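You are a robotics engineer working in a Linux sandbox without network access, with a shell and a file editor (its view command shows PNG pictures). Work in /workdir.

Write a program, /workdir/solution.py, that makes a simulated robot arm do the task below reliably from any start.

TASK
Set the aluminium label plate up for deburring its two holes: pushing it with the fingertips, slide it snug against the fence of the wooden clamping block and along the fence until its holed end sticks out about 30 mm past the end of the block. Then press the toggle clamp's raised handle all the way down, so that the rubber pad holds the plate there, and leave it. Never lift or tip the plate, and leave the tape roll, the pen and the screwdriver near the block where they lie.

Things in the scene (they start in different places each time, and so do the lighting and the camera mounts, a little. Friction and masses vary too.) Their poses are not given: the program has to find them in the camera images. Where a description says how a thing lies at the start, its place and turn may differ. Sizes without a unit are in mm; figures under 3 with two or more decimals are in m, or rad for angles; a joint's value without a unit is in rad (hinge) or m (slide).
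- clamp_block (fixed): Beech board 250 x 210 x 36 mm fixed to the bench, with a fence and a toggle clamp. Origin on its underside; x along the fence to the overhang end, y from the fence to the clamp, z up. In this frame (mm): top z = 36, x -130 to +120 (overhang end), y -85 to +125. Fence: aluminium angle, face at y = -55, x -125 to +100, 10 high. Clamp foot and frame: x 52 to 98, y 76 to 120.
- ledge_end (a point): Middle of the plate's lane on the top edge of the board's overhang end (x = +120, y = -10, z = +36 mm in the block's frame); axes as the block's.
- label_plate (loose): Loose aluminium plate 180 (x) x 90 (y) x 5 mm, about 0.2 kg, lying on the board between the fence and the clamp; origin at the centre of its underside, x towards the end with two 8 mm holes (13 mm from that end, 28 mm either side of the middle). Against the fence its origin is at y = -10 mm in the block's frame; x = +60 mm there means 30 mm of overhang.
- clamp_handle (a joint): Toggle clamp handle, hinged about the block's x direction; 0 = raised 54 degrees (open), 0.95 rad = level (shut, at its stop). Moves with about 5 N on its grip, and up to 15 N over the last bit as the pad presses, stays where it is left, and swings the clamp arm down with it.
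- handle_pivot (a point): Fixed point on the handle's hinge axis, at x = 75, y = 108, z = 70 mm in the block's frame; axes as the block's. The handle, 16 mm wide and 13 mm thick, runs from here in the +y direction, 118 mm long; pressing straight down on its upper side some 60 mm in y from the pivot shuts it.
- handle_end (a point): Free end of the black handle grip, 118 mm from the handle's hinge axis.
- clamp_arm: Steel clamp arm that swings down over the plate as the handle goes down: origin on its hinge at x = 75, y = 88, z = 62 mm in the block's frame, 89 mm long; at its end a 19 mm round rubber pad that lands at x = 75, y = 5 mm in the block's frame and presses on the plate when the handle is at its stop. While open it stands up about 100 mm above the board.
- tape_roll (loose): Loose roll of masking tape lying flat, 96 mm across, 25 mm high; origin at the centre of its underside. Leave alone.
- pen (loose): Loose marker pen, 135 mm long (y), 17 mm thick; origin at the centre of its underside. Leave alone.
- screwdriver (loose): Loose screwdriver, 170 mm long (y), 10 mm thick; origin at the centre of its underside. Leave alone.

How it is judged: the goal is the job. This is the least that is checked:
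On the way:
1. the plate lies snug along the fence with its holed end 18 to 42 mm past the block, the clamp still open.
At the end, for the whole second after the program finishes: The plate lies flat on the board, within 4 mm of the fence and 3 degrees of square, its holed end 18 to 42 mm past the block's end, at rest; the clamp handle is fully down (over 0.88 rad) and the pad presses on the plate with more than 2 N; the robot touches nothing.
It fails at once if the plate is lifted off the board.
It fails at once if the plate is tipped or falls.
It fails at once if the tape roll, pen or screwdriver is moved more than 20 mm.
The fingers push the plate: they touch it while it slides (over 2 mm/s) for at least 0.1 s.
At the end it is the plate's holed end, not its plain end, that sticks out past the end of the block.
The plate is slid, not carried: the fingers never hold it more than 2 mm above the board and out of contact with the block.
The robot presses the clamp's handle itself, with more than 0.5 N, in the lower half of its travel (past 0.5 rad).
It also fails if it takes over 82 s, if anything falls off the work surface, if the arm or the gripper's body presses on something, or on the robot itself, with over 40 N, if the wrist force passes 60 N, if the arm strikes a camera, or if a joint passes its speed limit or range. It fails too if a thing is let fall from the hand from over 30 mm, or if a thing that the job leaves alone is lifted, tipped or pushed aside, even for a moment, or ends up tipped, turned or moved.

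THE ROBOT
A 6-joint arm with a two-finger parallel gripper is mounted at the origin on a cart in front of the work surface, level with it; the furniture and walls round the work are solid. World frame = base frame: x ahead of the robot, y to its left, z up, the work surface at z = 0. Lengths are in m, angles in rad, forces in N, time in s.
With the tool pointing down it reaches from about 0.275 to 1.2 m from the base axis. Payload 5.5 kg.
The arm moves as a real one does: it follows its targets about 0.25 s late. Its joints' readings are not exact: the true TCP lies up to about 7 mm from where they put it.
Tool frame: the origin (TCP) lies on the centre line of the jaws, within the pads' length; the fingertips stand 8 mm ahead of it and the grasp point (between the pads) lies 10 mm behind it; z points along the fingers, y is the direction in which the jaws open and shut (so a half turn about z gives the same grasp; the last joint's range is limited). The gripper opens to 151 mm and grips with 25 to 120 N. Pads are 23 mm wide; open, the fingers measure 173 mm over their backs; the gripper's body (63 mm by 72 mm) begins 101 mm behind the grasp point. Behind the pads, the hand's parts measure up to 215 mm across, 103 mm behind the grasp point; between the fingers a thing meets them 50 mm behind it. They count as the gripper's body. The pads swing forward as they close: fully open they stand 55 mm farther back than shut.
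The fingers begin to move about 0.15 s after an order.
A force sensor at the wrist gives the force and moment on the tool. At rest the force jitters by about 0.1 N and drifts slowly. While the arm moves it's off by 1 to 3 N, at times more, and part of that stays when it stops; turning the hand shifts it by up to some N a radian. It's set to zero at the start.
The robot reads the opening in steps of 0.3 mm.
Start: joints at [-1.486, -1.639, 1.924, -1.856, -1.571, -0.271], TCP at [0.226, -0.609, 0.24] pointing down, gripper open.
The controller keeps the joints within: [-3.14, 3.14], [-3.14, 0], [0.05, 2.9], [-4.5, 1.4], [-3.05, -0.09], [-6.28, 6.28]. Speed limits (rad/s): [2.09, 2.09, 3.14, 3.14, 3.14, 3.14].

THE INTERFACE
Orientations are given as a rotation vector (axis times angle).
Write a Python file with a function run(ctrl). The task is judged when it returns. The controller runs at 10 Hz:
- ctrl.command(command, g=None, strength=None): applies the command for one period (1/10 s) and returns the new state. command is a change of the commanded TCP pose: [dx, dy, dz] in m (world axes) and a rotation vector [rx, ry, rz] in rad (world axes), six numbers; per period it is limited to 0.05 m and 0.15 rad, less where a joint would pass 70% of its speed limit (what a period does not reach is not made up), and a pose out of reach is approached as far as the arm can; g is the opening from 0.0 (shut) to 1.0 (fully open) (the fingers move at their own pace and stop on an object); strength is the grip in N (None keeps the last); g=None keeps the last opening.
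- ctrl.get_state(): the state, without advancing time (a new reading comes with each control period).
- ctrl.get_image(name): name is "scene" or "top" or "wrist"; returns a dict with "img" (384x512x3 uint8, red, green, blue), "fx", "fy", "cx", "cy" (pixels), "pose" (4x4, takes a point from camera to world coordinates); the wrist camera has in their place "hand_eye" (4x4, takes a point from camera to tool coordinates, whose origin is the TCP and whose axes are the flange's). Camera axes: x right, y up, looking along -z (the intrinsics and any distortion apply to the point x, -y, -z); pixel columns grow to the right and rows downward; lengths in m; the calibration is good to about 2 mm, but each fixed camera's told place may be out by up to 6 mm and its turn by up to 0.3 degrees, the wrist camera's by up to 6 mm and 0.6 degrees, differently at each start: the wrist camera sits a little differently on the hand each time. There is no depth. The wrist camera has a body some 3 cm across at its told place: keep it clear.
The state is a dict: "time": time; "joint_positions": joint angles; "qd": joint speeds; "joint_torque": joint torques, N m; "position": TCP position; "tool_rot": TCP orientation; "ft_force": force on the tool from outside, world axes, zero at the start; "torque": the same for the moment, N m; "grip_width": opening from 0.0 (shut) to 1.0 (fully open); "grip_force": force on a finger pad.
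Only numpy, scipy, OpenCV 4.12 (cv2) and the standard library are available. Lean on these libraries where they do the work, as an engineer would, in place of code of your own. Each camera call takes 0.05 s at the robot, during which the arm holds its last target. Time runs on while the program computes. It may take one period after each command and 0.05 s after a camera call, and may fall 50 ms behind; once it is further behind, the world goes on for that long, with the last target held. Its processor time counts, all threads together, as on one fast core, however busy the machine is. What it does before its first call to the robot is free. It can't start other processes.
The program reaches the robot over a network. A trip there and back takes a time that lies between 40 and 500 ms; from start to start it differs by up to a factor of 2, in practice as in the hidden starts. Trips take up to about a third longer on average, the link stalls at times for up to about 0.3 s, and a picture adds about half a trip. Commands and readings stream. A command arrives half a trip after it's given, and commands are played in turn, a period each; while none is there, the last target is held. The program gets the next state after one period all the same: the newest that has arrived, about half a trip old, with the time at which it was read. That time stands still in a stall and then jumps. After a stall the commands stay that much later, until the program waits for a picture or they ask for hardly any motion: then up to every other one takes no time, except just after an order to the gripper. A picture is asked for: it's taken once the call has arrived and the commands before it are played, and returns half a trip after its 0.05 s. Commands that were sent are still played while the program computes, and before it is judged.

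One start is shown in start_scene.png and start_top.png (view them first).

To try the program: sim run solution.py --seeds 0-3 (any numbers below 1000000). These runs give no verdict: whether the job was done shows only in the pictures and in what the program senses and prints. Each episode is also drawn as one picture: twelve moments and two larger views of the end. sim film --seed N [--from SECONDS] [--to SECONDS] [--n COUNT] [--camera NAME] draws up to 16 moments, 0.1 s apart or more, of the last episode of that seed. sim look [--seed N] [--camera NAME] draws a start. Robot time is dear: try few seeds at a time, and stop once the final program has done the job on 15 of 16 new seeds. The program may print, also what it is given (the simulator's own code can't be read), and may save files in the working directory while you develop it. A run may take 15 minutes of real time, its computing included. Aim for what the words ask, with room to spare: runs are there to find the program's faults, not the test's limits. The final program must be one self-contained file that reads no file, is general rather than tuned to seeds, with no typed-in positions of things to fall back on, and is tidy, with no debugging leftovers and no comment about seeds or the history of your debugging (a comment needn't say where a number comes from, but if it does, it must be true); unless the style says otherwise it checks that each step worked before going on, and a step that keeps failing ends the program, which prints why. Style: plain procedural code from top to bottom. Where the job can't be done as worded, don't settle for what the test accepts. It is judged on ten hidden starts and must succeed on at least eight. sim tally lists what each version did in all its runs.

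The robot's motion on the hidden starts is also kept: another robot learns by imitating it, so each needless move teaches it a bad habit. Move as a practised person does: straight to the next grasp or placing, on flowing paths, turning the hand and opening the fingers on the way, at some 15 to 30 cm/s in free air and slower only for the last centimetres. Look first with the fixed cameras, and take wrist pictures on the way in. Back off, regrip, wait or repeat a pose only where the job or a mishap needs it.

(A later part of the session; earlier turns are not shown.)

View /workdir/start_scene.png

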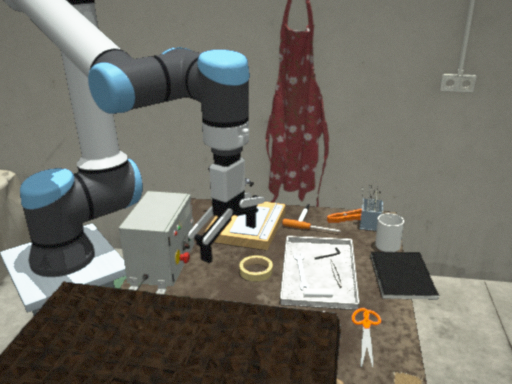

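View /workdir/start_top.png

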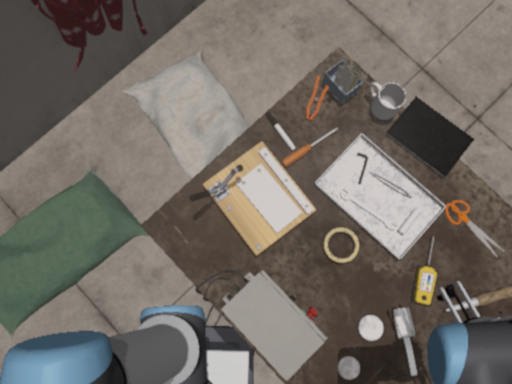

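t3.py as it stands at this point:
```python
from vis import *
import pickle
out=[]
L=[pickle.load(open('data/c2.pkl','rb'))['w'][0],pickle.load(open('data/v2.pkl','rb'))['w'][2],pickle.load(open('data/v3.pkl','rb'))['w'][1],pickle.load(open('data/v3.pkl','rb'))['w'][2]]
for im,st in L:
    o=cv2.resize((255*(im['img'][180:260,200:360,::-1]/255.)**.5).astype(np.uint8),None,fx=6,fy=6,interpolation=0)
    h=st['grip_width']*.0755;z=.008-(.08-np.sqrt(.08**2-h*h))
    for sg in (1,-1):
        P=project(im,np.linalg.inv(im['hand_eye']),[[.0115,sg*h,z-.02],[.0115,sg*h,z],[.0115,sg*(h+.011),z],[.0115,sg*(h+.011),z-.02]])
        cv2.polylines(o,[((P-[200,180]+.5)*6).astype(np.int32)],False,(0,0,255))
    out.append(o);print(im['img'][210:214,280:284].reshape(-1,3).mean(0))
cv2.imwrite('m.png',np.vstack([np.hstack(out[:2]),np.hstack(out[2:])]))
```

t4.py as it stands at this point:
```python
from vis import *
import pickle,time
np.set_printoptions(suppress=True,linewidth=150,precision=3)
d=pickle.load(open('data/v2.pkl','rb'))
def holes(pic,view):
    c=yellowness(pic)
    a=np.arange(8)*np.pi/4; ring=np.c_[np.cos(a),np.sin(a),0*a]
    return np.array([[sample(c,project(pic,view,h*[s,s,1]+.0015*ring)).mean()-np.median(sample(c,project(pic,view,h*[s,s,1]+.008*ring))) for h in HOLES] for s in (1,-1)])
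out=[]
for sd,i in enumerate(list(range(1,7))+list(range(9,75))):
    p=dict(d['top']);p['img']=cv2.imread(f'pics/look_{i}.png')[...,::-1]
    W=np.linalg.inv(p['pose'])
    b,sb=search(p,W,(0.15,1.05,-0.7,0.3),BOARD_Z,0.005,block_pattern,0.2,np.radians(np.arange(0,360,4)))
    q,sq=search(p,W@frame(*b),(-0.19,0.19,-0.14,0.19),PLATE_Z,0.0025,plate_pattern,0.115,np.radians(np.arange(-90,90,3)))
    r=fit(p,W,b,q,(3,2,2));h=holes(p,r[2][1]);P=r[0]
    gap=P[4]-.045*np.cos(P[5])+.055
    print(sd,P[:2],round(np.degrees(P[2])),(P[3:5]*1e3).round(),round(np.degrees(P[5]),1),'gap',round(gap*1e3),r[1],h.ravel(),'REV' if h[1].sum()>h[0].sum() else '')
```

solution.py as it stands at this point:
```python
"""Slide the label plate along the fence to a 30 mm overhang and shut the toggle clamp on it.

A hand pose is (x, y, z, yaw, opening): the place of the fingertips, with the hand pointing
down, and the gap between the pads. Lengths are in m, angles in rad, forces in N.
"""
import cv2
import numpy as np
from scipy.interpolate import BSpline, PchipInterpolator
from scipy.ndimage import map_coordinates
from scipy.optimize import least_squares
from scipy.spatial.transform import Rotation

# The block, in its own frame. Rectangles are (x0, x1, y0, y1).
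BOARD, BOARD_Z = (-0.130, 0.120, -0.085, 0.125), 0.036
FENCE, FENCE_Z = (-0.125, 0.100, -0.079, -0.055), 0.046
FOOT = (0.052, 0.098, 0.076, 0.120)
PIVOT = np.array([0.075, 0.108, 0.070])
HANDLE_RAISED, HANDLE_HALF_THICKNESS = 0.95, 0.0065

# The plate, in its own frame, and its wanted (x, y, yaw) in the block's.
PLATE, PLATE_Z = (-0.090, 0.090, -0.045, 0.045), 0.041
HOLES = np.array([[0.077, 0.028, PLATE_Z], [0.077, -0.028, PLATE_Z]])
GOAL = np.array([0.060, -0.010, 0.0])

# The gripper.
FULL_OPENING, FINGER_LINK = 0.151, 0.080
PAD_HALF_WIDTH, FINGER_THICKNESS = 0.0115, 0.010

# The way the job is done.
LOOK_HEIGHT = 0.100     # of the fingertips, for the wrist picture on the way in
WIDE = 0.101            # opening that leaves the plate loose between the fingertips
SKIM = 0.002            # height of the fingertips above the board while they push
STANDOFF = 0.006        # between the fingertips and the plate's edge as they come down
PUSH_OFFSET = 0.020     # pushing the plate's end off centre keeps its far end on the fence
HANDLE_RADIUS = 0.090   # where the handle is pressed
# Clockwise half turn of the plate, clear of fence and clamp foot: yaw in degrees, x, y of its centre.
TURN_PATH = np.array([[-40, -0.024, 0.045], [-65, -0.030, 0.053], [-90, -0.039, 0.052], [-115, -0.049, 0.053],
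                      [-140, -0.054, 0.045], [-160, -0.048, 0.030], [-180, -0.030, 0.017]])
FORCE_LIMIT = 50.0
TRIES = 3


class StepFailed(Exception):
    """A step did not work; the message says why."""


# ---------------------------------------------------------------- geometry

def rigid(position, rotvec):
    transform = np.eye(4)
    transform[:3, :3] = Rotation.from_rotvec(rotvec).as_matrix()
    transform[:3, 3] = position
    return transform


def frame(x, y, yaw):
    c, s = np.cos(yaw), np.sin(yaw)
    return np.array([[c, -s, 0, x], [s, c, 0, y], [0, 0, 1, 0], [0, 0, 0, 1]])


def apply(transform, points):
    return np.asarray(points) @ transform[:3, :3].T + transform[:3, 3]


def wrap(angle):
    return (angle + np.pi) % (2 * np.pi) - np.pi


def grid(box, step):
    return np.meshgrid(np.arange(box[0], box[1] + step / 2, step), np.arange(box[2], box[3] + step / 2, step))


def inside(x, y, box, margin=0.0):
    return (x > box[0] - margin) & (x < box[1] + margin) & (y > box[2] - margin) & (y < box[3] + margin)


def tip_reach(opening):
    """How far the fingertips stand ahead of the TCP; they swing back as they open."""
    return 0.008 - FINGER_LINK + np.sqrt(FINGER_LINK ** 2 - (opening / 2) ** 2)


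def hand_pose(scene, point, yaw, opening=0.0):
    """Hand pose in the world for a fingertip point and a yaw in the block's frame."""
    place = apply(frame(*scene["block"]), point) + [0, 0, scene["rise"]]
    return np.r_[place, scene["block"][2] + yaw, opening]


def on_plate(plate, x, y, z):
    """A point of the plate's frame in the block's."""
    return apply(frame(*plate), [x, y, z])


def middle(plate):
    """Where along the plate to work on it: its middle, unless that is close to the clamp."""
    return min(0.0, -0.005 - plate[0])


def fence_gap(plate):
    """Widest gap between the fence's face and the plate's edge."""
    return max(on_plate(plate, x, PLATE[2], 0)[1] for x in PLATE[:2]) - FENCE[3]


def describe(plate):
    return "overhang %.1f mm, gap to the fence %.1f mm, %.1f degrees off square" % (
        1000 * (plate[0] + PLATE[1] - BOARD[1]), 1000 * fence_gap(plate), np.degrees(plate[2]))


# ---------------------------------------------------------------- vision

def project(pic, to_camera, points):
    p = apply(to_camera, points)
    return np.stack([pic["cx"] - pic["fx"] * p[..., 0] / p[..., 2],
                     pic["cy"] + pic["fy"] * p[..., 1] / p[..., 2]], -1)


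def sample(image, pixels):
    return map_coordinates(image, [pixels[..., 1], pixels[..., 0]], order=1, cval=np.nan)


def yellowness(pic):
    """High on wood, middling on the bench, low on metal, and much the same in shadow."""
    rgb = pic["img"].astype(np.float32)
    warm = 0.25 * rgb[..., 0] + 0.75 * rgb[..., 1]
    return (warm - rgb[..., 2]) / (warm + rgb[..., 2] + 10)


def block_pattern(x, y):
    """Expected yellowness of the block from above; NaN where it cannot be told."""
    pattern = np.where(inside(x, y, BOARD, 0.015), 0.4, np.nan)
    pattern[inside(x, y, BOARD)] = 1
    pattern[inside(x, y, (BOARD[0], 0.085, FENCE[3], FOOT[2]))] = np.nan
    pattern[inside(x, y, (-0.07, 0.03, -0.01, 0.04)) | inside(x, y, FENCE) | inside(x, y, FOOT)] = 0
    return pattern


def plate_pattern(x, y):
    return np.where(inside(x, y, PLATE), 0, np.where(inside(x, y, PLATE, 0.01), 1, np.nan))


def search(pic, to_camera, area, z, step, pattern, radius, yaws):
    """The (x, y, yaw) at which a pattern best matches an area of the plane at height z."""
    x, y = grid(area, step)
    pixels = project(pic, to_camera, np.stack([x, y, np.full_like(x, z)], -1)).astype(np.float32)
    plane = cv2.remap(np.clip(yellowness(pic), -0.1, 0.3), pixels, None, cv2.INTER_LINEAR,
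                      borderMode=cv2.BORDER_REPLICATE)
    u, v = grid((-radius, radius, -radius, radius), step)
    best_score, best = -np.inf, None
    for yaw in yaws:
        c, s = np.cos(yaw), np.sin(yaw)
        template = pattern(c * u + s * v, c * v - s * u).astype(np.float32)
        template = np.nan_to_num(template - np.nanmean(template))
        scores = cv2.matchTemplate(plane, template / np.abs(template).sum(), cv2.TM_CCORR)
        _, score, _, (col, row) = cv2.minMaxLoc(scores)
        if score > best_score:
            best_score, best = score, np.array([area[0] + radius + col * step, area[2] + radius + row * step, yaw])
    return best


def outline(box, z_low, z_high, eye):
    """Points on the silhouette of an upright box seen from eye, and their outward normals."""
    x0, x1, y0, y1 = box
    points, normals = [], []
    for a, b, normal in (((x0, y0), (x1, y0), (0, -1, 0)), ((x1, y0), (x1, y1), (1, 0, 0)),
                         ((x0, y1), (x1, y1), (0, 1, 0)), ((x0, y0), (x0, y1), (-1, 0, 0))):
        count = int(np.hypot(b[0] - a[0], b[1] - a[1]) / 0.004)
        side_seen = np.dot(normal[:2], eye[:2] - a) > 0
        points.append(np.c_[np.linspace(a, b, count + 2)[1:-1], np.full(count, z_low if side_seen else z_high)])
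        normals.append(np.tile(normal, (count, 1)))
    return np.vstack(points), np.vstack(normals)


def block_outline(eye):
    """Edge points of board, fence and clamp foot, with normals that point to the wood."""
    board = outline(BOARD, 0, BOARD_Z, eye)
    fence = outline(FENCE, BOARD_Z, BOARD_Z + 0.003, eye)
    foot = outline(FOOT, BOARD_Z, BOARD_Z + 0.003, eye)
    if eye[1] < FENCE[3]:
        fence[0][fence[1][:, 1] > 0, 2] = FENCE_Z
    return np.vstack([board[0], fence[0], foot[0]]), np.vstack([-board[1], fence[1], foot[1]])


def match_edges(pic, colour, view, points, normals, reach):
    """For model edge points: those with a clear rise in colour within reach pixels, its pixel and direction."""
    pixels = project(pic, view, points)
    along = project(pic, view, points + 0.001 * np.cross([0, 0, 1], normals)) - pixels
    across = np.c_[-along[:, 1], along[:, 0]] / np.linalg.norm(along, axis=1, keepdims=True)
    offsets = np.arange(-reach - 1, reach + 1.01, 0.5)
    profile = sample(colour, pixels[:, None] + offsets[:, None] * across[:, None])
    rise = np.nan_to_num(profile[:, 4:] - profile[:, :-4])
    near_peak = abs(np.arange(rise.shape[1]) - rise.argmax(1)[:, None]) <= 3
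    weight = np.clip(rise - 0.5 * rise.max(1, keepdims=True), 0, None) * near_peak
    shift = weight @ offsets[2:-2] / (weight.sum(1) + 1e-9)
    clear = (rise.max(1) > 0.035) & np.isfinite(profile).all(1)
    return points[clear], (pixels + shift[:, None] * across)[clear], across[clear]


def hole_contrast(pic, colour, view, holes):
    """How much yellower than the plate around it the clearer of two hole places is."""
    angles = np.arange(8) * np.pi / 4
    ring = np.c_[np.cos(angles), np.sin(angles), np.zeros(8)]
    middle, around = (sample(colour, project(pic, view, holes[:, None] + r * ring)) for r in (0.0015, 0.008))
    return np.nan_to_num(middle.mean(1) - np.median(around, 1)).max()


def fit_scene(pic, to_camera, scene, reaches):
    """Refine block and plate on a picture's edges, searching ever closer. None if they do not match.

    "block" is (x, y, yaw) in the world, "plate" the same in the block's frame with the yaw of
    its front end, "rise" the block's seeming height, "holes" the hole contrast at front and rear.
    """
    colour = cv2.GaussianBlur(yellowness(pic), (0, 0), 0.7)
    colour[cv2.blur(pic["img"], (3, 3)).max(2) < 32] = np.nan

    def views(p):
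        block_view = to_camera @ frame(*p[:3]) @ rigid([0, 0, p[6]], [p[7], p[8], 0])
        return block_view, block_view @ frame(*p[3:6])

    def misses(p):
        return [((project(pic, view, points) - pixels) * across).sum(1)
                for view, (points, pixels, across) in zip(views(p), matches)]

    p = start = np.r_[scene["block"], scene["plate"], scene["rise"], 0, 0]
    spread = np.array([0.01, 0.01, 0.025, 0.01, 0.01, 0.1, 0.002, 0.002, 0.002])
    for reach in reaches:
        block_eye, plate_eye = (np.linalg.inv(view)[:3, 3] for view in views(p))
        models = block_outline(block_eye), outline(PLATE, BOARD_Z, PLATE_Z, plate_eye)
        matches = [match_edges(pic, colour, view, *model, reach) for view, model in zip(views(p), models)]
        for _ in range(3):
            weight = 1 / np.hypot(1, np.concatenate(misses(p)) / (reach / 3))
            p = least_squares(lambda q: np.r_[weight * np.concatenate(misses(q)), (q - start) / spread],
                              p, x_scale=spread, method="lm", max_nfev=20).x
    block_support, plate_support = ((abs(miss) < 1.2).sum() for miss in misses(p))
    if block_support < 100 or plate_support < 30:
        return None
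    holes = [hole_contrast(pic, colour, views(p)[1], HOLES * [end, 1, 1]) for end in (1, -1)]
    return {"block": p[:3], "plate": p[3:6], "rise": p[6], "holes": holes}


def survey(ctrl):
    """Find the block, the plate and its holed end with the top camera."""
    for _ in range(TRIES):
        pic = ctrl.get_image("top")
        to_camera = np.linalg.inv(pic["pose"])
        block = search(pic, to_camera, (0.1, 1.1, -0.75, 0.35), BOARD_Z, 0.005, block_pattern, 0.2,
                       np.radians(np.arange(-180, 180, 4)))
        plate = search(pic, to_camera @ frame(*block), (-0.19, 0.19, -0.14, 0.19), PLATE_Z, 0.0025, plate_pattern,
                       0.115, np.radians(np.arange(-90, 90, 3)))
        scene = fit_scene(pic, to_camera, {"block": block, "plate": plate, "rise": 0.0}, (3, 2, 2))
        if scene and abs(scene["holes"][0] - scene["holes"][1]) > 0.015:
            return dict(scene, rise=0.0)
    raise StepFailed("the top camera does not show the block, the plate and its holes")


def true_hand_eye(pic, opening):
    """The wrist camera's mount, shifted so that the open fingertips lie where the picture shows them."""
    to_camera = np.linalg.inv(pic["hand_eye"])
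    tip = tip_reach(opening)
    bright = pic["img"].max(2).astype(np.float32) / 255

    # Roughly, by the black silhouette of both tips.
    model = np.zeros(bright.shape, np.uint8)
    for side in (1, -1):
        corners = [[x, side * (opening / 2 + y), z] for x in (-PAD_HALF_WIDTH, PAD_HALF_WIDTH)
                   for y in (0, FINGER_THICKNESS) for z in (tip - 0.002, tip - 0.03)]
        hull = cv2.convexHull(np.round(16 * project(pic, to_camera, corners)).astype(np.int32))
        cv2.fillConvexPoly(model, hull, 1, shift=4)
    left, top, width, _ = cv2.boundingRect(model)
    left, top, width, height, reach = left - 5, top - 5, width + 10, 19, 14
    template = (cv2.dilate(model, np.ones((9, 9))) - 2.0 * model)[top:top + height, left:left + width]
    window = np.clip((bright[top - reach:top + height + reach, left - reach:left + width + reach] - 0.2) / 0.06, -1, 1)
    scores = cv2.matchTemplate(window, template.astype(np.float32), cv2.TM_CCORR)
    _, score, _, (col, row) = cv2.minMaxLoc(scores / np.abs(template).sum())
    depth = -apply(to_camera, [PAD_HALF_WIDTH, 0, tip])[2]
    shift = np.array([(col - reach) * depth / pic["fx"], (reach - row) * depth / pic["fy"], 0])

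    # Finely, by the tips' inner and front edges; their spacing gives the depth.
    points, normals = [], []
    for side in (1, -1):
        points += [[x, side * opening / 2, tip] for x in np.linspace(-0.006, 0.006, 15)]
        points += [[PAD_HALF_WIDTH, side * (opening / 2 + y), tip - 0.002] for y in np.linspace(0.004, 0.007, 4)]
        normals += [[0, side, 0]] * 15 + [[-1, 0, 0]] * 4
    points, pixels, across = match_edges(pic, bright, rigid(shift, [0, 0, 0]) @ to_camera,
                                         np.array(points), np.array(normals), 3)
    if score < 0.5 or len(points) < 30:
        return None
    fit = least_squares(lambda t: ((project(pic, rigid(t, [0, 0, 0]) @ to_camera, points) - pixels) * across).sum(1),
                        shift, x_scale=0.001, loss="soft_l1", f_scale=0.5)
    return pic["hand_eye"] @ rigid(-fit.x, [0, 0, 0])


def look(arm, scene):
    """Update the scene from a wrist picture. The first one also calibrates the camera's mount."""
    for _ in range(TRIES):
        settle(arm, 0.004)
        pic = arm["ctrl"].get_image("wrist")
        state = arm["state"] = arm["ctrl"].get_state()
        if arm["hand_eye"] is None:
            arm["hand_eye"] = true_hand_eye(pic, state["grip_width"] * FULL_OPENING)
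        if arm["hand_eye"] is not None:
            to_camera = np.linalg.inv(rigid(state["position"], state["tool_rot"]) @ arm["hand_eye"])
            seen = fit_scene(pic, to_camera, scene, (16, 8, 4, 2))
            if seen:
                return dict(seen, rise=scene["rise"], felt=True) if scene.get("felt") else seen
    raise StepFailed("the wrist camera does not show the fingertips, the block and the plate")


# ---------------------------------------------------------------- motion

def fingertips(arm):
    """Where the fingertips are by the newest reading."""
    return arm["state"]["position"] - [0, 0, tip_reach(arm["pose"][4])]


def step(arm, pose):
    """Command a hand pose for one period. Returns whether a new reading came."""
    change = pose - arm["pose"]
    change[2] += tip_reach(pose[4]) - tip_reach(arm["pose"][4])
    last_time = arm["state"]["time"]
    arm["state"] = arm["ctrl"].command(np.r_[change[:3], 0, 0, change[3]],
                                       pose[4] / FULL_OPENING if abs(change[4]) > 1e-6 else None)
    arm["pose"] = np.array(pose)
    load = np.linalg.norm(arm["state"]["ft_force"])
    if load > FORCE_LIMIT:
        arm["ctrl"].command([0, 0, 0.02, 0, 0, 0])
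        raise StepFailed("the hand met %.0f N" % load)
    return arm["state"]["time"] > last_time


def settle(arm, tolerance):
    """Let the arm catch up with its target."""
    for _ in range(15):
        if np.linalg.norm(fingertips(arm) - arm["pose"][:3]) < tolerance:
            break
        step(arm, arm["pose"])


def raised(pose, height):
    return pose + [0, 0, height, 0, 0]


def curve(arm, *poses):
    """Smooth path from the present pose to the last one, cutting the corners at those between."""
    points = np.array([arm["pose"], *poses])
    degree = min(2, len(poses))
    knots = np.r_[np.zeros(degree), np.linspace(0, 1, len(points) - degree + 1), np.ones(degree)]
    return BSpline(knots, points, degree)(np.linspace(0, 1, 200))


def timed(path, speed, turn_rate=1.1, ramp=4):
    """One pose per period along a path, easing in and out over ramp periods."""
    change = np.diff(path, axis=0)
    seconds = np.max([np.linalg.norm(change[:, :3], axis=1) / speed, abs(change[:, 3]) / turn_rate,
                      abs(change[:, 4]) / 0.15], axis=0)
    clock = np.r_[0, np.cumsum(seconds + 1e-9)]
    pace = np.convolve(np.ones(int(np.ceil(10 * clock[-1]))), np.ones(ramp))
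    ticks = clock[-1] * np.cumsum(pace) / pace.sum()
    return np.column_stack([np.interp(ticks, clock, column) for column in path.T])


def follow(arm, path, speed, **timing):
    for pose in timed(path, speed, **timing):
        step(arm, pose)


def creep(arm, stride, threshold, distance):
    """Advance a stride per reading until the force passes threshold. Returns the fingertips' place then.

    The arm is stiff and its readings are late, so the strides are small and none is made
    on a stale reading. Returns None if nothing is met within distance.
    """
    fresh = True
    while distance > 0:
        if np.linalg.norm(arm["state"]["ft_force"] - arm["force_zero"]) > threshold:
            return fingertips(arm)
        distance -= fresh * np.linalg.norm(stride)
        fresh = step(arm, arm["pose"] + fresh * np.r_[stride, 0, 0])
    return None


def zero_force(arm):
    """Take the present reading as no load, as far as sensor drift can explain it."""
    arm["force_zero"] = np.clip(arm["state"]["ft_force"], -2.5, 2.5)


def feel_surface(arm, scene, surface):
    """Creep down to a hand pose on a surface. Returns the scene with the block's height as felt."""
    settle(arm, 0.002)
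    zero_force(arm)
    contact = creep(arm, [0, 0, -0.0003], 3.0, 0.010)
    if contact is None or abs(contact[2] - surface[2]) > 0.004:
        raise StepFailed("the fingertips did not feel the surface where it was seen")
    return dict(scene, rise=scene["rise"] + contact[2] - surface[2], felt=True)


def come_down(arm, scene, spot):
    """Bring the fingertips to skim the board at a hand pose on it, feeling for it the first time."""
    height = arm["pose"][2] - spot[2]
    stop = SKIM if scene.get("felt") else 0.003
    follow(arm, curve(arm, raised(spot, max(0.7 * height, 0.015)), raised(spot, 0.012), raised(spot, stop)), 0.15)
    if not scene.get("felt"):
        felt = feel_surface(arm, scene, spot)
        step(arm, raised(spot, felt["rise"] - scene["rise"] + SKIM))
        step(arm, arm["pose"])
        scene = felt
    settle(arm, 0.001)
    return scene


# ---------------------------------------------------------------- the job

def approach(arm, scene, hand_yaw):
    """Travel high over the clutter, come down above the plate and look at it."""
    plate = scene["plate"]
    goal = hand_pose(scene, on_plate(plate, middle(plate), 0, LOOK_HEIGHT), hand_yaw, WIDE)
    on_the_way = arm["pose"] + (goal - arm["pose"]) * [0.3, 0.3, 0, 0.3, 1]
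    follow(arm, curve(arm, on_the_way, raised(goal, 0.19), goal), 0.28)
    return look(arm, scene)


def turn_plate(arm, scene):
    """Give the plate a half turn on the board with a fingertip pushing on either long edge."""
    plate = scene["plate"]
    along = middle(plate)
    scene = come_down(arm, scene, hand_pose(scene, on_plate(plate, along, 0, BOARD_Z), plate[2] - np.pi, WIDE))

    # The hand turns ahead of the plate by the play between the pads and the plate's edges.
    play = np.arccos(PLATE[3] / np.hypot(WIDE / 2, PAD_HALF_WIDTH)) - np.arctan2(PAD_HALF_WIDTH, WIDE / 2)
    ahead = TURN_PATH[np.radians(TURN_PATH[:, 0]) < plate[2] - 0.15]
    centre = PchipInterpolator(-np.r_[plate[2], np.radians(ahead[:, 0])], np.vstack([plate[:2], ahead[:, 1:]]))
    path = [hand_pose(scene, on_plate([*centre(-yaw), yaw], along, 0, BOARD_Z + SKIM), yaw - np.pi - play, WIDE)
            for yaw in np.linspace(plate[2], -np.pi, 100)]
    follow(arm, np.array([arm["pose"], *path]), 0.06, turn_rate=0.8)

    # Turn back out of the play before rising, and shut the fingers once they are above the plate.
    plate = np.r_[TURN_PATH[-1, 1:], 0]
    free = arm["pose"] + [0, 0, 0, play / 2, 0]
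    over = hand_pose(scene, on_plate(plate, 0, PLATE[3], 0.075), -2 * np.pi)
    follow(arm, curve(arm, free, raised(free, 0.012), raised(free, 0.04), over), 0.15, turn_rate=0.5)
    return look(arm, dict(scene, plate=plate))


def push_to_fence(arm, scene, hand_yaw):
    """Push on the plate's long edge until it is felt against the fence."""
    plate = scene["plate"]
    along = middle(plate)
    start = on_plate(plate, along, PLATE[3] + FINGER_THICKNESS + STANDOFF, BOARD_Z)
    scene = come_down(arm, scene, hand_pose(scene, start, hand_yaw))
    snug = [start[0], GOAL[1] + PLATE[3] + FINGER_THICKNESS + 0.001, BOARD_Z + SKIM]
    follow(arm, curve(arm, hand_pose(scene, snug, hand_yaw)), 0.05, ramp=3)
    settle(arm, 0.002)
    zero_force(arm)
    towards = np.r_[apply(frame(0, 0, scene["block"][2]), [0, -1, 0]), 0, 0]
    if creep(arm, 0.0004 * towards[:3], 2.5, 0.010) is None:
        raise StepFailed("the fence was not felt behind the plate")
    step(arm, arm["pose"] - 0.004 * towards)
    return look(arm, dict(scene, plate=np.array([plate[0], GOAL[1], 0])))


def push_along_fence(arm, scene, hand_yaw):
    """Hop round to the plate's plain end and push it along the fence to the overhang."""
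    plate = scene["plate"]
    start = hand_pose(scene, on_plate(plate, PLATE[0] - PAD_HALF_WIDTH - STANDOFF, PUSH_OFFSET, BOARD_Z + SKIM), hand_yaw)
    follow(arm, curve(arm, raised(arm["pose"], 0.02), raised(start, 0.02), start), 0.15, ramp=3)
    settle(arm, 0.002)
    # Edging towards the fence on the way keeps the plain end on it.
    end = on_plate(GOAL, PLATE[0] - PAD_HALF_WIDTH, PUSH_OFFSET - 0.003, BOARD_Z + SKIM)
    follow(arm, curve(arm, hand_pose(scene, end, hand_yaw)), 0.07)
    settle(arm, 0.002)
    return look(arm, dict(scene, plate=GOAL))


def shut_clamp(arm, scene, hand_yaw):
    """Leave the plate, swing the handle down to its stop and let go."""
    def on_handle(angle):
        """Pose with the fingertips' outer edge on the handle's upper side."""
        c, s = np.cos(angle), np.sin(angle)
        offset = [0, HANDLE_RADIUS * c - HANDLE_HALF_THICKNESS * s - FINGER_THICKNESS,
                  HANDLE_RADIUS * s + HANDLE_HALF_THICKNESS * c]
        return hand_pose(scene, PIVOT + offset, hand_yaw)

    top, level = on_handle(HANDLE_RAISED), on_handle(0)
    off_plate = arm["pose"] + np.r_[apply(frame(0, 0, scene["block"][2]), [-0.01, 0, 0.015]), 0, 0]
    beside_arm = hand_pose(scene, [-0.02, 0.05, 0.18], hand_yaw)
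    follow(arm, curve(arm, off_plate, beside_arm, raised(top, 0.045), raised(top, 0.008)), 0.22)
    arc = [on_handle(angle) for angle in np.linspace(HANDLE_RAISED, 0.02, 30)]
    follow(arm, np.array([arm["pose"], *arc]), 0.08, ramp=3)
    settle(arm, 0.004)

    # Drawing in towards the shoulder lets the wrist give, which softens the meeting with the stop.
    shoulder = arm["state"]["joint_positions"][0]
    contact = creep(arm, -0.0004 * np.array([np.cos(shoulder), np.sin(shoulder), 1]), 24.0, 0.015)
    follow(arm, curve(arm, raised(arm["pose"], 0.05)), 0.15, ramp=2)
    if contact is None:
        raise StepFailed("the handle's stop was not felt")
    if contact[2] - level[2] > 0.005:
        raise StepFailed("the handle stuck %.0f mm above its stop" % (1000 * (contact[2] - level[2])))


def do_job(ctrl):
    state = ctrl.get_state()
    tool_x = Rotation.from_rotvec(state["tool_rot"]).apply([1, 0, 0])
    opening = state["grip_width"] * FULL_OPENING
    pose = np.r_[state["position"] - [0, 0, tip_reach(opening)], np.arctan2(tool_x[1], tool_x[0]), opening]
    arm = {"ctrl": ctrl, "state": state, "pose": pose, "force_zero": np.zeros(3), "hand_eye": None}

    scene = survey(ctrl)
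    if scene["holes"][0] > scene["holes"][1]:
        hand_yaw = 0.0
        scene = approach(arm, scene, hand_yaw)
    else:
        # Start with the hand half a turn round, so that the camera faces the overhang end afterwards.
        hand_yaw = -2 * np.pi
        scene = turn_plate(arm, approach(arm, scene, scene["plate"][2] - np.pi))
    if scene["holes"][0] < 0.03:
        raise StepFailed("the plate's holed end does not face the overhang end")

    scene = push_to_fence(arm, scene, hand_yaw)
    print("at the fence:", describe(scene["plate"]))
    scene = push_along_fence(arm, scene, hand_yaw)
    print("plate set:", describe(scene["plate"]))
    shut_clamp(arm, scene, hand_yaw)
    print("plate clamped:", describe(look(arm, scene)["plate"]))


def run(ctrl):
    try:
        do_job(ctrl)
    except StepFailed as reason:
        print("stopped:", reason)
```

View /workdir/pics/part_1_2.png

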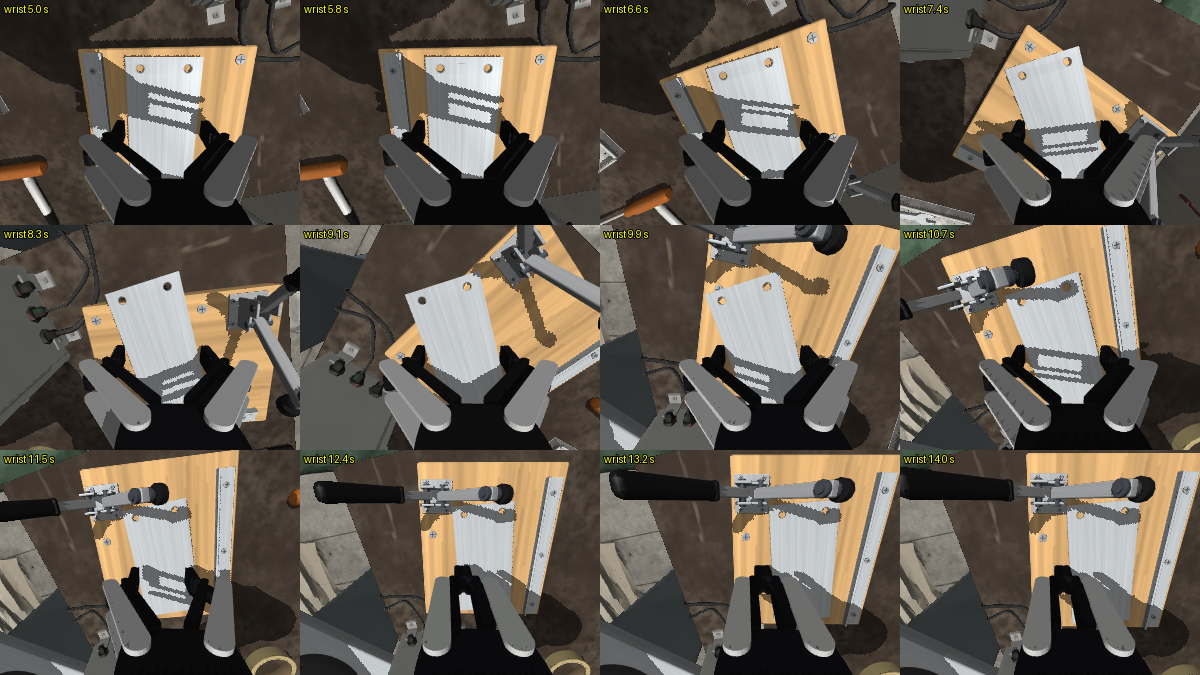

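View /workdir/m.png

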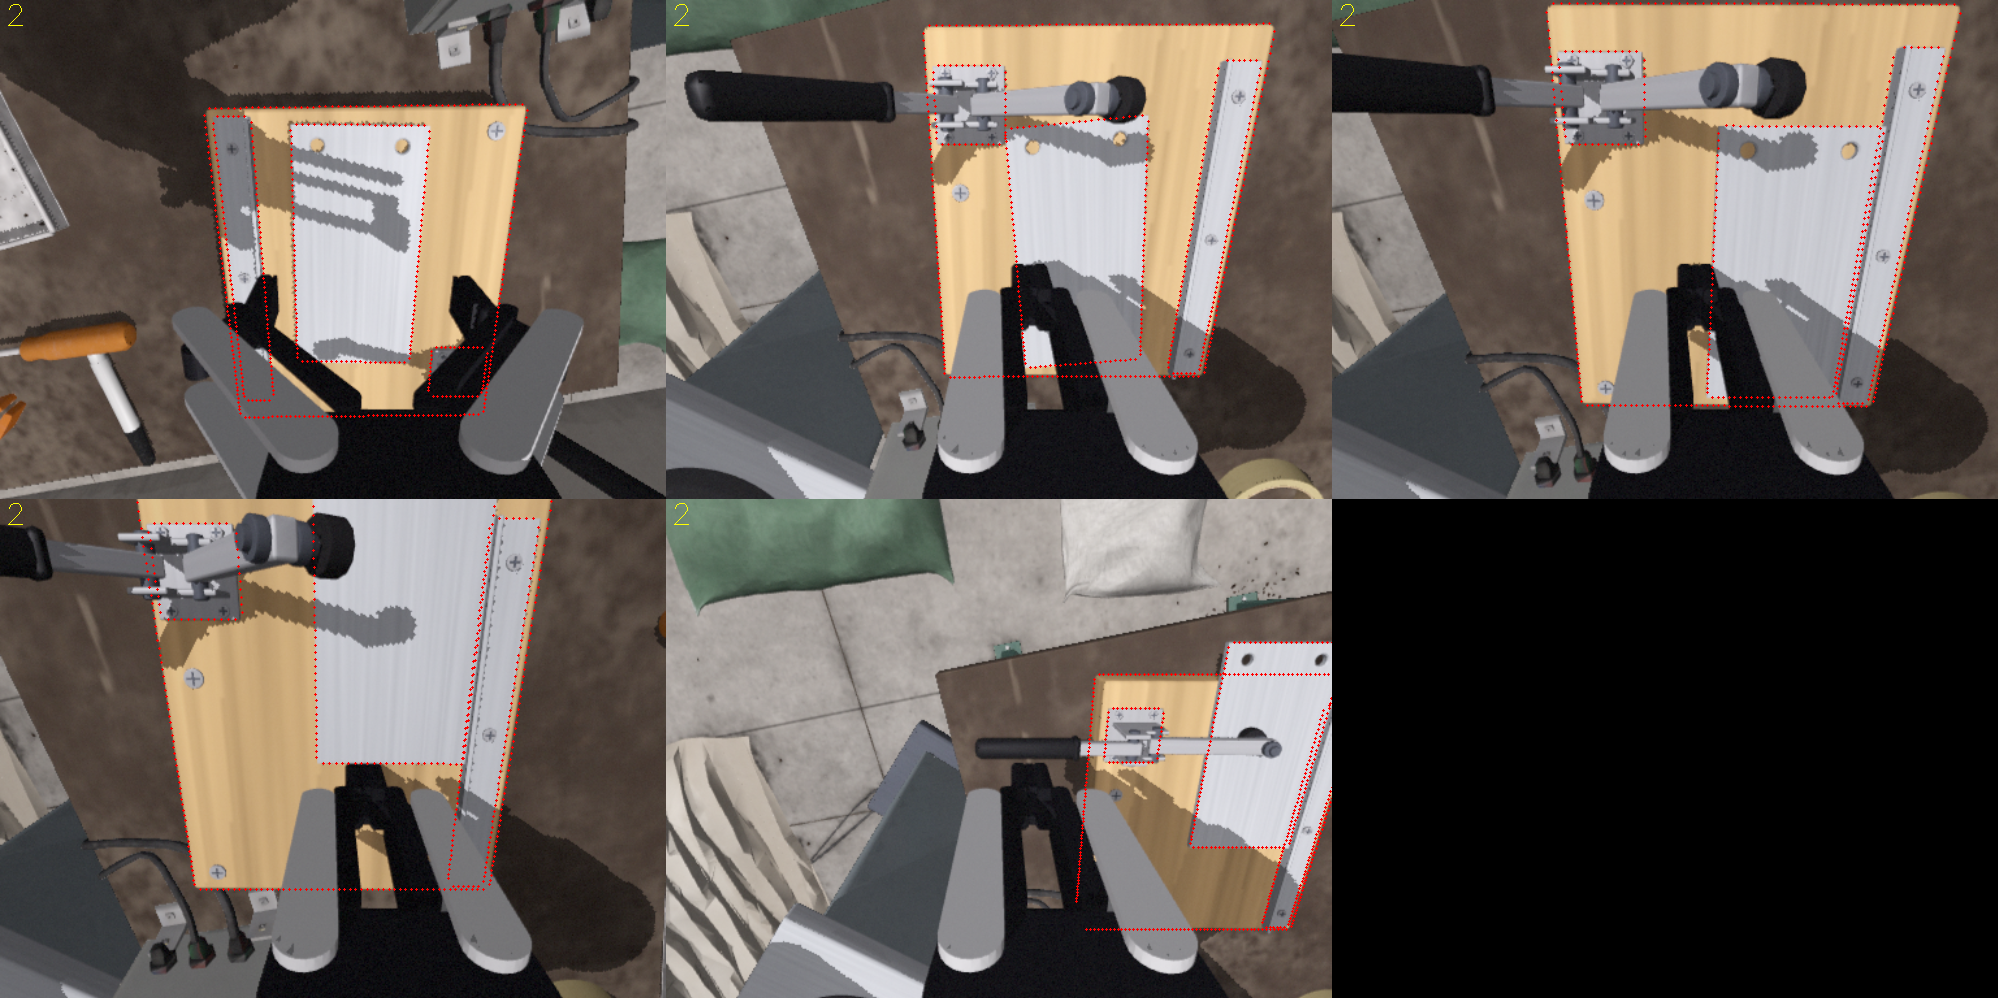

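```bash
cd /workdir; python3 - <<'E'
s=open('solution.py').read()
def sub(a,b,new):
    global s
    i=s.index(a);j=s.index(b,i);s=s[:i]+new+s[j:]
def rep(a,b):
    global s
    assert s.count(a)==1,a; s=s.replace(a,b)
rep('[-140, -0.054, 0.045], [-160, -0.048, 0.030], [-180, -0.030, 0.017]])','[-140, -0.055, 0.045], [-160, -0.053, 0.030], [-173, -0.046, 0.019], [-184, -0.030, 0.017]])')
rep('PAD_HALF_WIDTH, FINGER_THICKNESS = 0.0115, 0.010\n','''PAD_HALF_WIDTH, FINGER_THICKNESS = 0.0115, 0.010
TIP_ROUNDING = 0.002    # the fingertips' silhouette lies this far behind their ends
BODY_HALF_WIDTH = 0.036
''')
rep('tip = tip_reach(opening)\n    bright','tip = tip_reach(opening) - TIP_ROUNDING\n    bright')
rep('(tip - 0.002, tip - 0.03)','(tip, tip - 0.03)')
rep('y), tip - 0.002]','y), tip]')
rep('''    block_support, plate_support = ((abs(miss) < 1.2).sum() for miss in misses(p))
    if block_support < 100 or plate_support < 30:
''','''    on_block_edge, on_plate_edge = (abs(miss) < 1.2 for miss in misses(p))
    at_plate_end = abs(matches[1][0][:, 0]) == PLATE[1]
    if on_block_edge.sum() < 100 or on_plate_edge.sum() < 25 or (on_plate_edge & at_plate_end).sum() < 4:
''')
sub('def survey','def true_hand_eye','''def search_plate(pic, to_camera, block):
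    return search(pic, to_camera @ frame(*block), (-0.19, 0.19, -0.14, 0.19), PLATE_Z, 0.0025, plate_pattern,
                  0.115, np.radians(np.arange(-90, 90, 3)))


def clutter_behind(pic, to_camera, block):
    """The x, in the block's frame, of the nearest grey thing in the hand's lane behind the block."""
    x, y = grid((-0.205, -0.142, -0.05, 0.075), 0.003)
    points = np.stack([x, y, np.full_like(x, BOARD_Z)], -1)
    colour = sample(yellowness(pic), project(pic, to_camera @ frame(*block), points))
    metal = np.median(sample(yellowness(pic), project(pic, to_camera @ frame(*block), FENCE_MIDDLE)))
    taken = (colour < metal + 0.04).sum(0) >= 3
    return x[0, taken].max() if taken.any() else -np.inf


def survey(ctrl):
    """Find the block, the plate, its holed end and the clutter behind the block with the top camera."""
    for _ in range(TRIES):
        pic = ctrl.get_image("top")
        to_camera = np.linalg.inv(pic["pose"])
        block = search(pic, to_camera, (0.1, 1.1, -0.75, 0.35), BOARD_Z, 0.005, block_pattern, 0.2,
                       np.radians(np.arange(-180, 180, 4)))
        guess = {"block": block, "plate": search_plate(pic, to_camera, block), "rise": 0.0}
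        scene = fit_scene(pic, to_camera, guess, (3, 2, 2))
        if scene and abs(scene["holes"][0] - scene["holes"][1]) > 0.015:
            return dict(scene, rise=0.0), clutter_behind(pic, to_camera, scene["block"])
    raise StepFailed("the top camera does not show the block, the plate and its holes")


''')
rep('''    x, y = grid((-0.205, -0.142, -0.05, 0.075), 0.003)
    points = np.stack([x, y, np.full_like(x, BOARD_Z)], -1)
    colour = sample(yellowness(pic), project(pic, to_camera @ frame(*block), points))
    metal = np.median(sample(yellowness(pic), project(pic, to_camera @ frame(*block), FENCE_MIDDLE)))
    taken = (colour < metal + 0.04).sum(0) >= 3
    return x[0, taken].max() if taken.any() else -np.inf
''','''    view, lane = to_camera @ frame(*block), (-0.205, -0.142, -0.05, 0.075)
    metal = np.median(overhead(pic, view, FENCE, BOARD_Z, 0.003)[3:-3])
    taken = (overhead(pic, view, lane, BOARD_Z, 0.003) < metal + 0.04).sum(0) >= 3
    return lane[0] + 0.003 * np.flatnonzero(taken)[-1] if taken.any() else -np.inf
''')
rep('''    x, y = grid(area, step)
    pixels = project(pic, to_camera, np.stack([x, y, np.full_like(x, z)], -1)).astype(np.float32)
    plane = cv2.remap(np.clip(yellowness(pic), -0.1, 0.3), pixels, None, cv2.INTER_LINEAR,
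                      borderMode=cv2.BORDER_REPLICATE)
''','''    plane = overhead(pic, to_camera, area, z, step)
''')
rep('def block_pattern','''def overhead(pic, to_camera, area, z, step):
    """Map of the yellowness over an area of the plane at height z."""
    x, y = grid(area, step)
    pixels = project(pic, to_camera, np.stack([x, y, np.full_like(x, z)], -1)).astype(np.float32)
    return cv2.remap(np.clip(yellowness(pic), -0.1, 0.3), pixels, None, cv2.INTER_LINEAR,
                     borderMode=cv2.BORDER_REPLICATE)


def block_pattern''')
sub('def look','# ---------------------------------------------------------------- motion','''def look(arm, scene):
    """Update the scene from a wrist picture. The first one also calibrates the camera's mount."""
    for attempt in range(TRIES):
        settle(arm, 0.004)
        pic = arm["ctrl"].get_image("wrist")
        state = arm["state"] = arm["ctrl"].get_state()
        if arm["hand_eye"] is None:
            arm["hand_eye"] = true_hand_eye(pic, state["grip_width"] * FULL_OPENING)
        if arm["hand_eye"] is None:
            continue
        to_camera = np.linalg.inv(rigid(state["position"], state["tool_rot"]) @ arm["hand_eye"])
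        plate = search_plate(pic, to_camera, scene["block"]) if attempt == TRIES - 1 else scene["plate"]
        seen = fit_scene(pic, to_camera, dict(scene, plate=plate), (16, 8, 4, 2))
        if seen:
            return dict(seen, rise=scene["rise"]) if arm["board_felt"] else seen
    raise StepFailed("the wrist camera does not show the fingertips, the block and the plate")


''')
sub('def creep','# ---------------------------------------------------------------- the job','''def creep(arm, stride, threshold, distance):
    """Advance a stride per reading until the force passes threshold. Returns the fingertips' place then.

    The arm is stiff and its readings are late, so the strides are small and none is made
    on a stale reading. Returns None if nothing is met within distance.
    """
    unloaded = np.clip(arm["state"]["ft_force"], -2.5, 2.5)
    fresh = True
    while distance > 0:
        if np.linalg.norm(arm["state"]["ft_force"] - unloaded) > threshold:
            return fingertips(arm)
        distance -= fresh * np.linalg.norm(stride)
        fresh = step(arm, arm["pose"] + fresh * np.r_[stride, 0, 0])
    return None


def descend(arm, pose):
    """Move over a hand pose and come straight down to it."""
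    height = arm["pose"][2] - pose[2]
    follow(arm, curve(arm, raised(pose, max(0.7 * height, 0.015)), raised(pose, 0.010), pose), 0.15)
    settle(arm, 0.002)


def touch(arm, scene, spot, then):
    """Feel for the surface at a hand pose and stay "then" above it. Returns the scene with the height as felt."""
    descend(arm, raised(spot, 0.0025))
    contact = creep(arm, [0, 0, -0.0003], 3.0, 0.008)
    if contact is None:
        raise StepFailed("the fingertips did not feel the surface where it was seen")
    error = contact[2] - spot[2]
    step(arm, raised(spot, error + then))
    if error > 0.004:
        raise StepFailed("the fingertips came down on something %.0f mm too high" % (1000 * error))
    settle(arm, 0.001)
    arm["board_felt"] = True
    return dict(scene, rise=scene["rise"] + error)


def skim(arm, scene, spot):
    """Bring the fingertips just above the board at a hand pose on it, feeling for it the first time."""
    if not arm["board_felt"]:
        return touch(arm, scene, spot, SKIM)
    descend(arm, raised(spot, SKIM))
    return scene


''')
s=s.replace('come_down(','skim(')
rep('np.linspace(plate[2], -np.pi, 100)]','np.linspace(plate[2], last_yaw, 100)]')
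rep('    ahead = TURN_PATH','    last_yaw = np.radians(TURN_PATH[-1, 0])\n    ahead = TURN_PATH')
rep('''def push_to_fence''','''def draw_forward(arm, scene, hand_yaw, x):
    """Make room for the hand behind the plate: slide it to x with the fingertips resting on top."""
    plate = scene["plate"]
    scene = touch(arm, scene, hand_pose(scene, on_plate(plate, 0, 0, PLATE_Z), hand_yaw), -0.0006)
    plate = np.array([x, min(plate[1], 0.015), plate[2]])
    follow(arm, curve(arm, hand_pose(scene, on_plate(plate, 0, 0, PLATE_Z - 0.0006), hand_yaw)), 0.05)
    settle(arm, 0.003)
    over = hand_pose(scene, on_plate(plate, 0, PLATE[3], 0.075), hand_yaw)
    follow(arm, curve(arm, raised(arm["pose"], 0.03), over), 0.15, ramp=3)
    return look(arm, dict(scene, plate=plate))


def push_to_fence''')
rep('    zero_force(arm)\n    towards','    towards')
rep('-0.0004 * np.array([np.cos(shoulder), np.sin(shoulder), 1]), 24.0','-0.0006 * np.array([np.cos(shoulder), np.sin(shoulder), 1]), 22.0')
rep('''def shut_clamp''','''def set_plate(arm, scene, hand_yaw):
    """Push the plate until it is seen snug at the fence with the wanted overhang."""
    for _ in range(2 * TRIES):
        if fence_gap(scene["plate"]) > 0.0025:
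            scene = push_to_fence(arm, scene, hand_yaw)
        elif scene["plate"][0] < GOAL[0] - 0.006:
            scene = push_along_fence(arm, scene, hand_yaw)
        else:
            break
    check_plate(scene["plate"], "the plate could not be set")
    return scene


def check_plate(plate, complaint):
    if fence_gap(plate) > 0.004 or abs(plate[0] - GOAL[0]) > 0.010:
        raise StepFailed(complaint + ": " + describe(plate))


def shut_clamp''')
rep('"force_zero": np.zeros(3), "hand_eye": None}','"hand_eye": None, "board_felt": False}')
rep('scene = survey(ctrl)','scene, clutter_x = survey(ctrl)')
sub('    scene = push_to_fence(arm, scene, hand_yaw)\n    print','def run','''    least_x = clutter_x + BODY_HALF_WIDTH + PAD_HALF_WIDTH + STANDOFF - PLATE[0]
    if scene["plate"][0] < least_x:
        scene = draw_forward(arm, scene, hand_yaw, least_x + 0.010)
        if scene["plate"][0] < least_x:
            raise StepFailed("there is no room for the hand behind the plate")

    scene = set_plate(arm, scene, hand_yaw)
    shut_clamp(arm, scene, hand_yaw)
    plate = look(arm, scene)["plate"]
    check_plate(plate, "the plate moved under the clamp")
    print("plate clamped:", describe(plate))


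''')
open('solution.py','w').write(s)
E
cat > t8.py <<'E'
from solution import *
import pickle
d=pickle.load(open('data/v2.pkl','rb'))
class C:
    def get_image(s,n): return s.p
c=C()
for sd,i in enumerate(list(range(1,7))+list(range(9,75))):
    c.p=dict(d['top']);c.p['img']=cv2.imread(f'pics/look_{i}.png')[...,::-1]
    try:
        sc,cl=survey(c);v=np.linalg.inv(c.p['pose'])@frame(*sc['block'])
        m=np.median(overhead(c.p,v,FENCE,BOARD_Z,.003)[3:-3]);l=overhead(c.p,v,(-0.205, -0.142, -0.05, 0.075),BOARD_Z,.003)
        print(sd,cl,round(sc['plate'][0],3),(np.percentile(l,[1,50])-m).round(3),'DRAW' if sc['plate'][0]<cl+.1435 else '')
    except StepFailed as e: print(sd,e)
E
python3 t8.py
```

```text
0 -inf -0.016 [0.076 0.084] 
1 -inf -0.037 [0.081 0.091] 
2 -0.16899999999999998 -0.029 [0.021 0.093] DRAW
3 -inf -0.043 [0.078 0.086] 
4 -inf -0.006 [0.083 0.091] 
5 -inf -0.044 [0.097 0.105] 
6 -inf -0.006 [0.065 0.077] 
7 -inf -0.039 [0.076 0.087] 
8 -0.172 -0.01 [0.011 0.12 ] 
9 -inf -0.016 [0.081 0.091] 
10 -inf 0.004 [0.08  0.087] 
11 -0.15999999999999998 -0.043 [0.01  0.081] DRAW
12 -inf -0.019 [0.073 0.083] 
13 -0.142 -0.043 [0.015 0.067] DRAW
14 -0.16299999999999998 -0.02 [0.022 0.097] DRAW
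15 -0.16899999999999998 -0.023 [0.013 0.077] 
16 -inf -0.02 [0.08  0.089] 
17 -inf -0.038 [0.067 0.081] 
18 -inf -0.007 [0.087 0.095] 
19 -0.19 -0.032 [0.016 0.08 ] 
20 -0.15999999999999998 -0.026 [0.007 0.068] DRAW
21 -inf -0.02 [0.073 0.08 ] 
22 -0.16899999999999998 -0.026 [0.011 0.096] DRAW
23 -inf -0.019 [0.079 0.097] 
24 -0.142 -0.023 [0.012 0.069] DRAW
25 -inf -0.046 [0.05  0.071] 
26 -inf -0.013 [0.063 0.073] 
27 -0.175 -0.002 [0.027 0.1  ] 
28 -inf -0.044 [0.054 0.066] 
29 -inf -0.018 [0.088 0.097] 
30 -inf -0.014 [0.08  0.094] 
31 -inf -0.009 [0.087 0.096] 
32 -0.142 0.014 [0.01  0.018] 
33 -0.19 -0.021 [0.014 0.063] 
34 -inf -0.026 [0.072 0.088] 
35 -inf -0.042 [0.06  0.078] 
36 -inf -0.024 [0.02  0.091] 
37 -inf -0.032 [0.079 0.09 ] 
38 -inf -0.011 [0.071 0.086] 
39 -inf -0.015 [0.082 0.091] 
40 -inf -0.019 [0.072 0.08 ] 
41 -0.16599999999999998 0.004 [0.014 0.086] 
42 -inf -0.042 [0.055 0.072] 
43 -inf -0.022 [0.107 0.117] 
44 -inf -0.041 [0.088 0.097] 
45 -inf -0.025 [0.071 0.092] 
46 -inf -0.022 [0.06  0.084] 
47 -inf -0.01 [0.065 0.075] 
48 -inf -0.011 [0.106 0.115] 
49 -0.16599999999999998 -0.019 [0.014 0.071] 
50 -inf -0.036 [0.073 0.084] 
51 -inf -0.016 [0.094 0.104] 
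52 -inf -0.024 [0.084 0.099] 
53 -inf -0.041 [0.084 0.093] 
54 -inf -0.007 [0.071 0.078] 
55 -inf -0.023 [0.083 0.093] 
56 -inf -0.023 [0.085 0.094] 
57 -inf -0.029 [0.067 0.077] 
58 -inf 0.016 [0.082 0.095] 
59 -inf -0.037 [0.075 0.083] 
60 -inf -0.014 [0.039 0.083] 
61 -inf -0.03 [0.065 0.074] 
62 -inf -0.017 [0.075 0.085] 
63 -0.172 -0.037 [0.022 0.078] DRAW
64 -inf -0.01 [0.079 0.088] 
65 -0.148 -0.008 [0.016 0.046] DRAW
66 -0.145 -0.026 [0.009 0.089] DRAW
67 -inf -0.021 [0.099 0.111] 
68 -inf -0.007 [0.054 0.075] 
69 -inf -0.026 [0.065 0.076] 
70 -inf -0.038 [0.062 0.078] 
71 -inf -0.037 [0.011 0.064]
```

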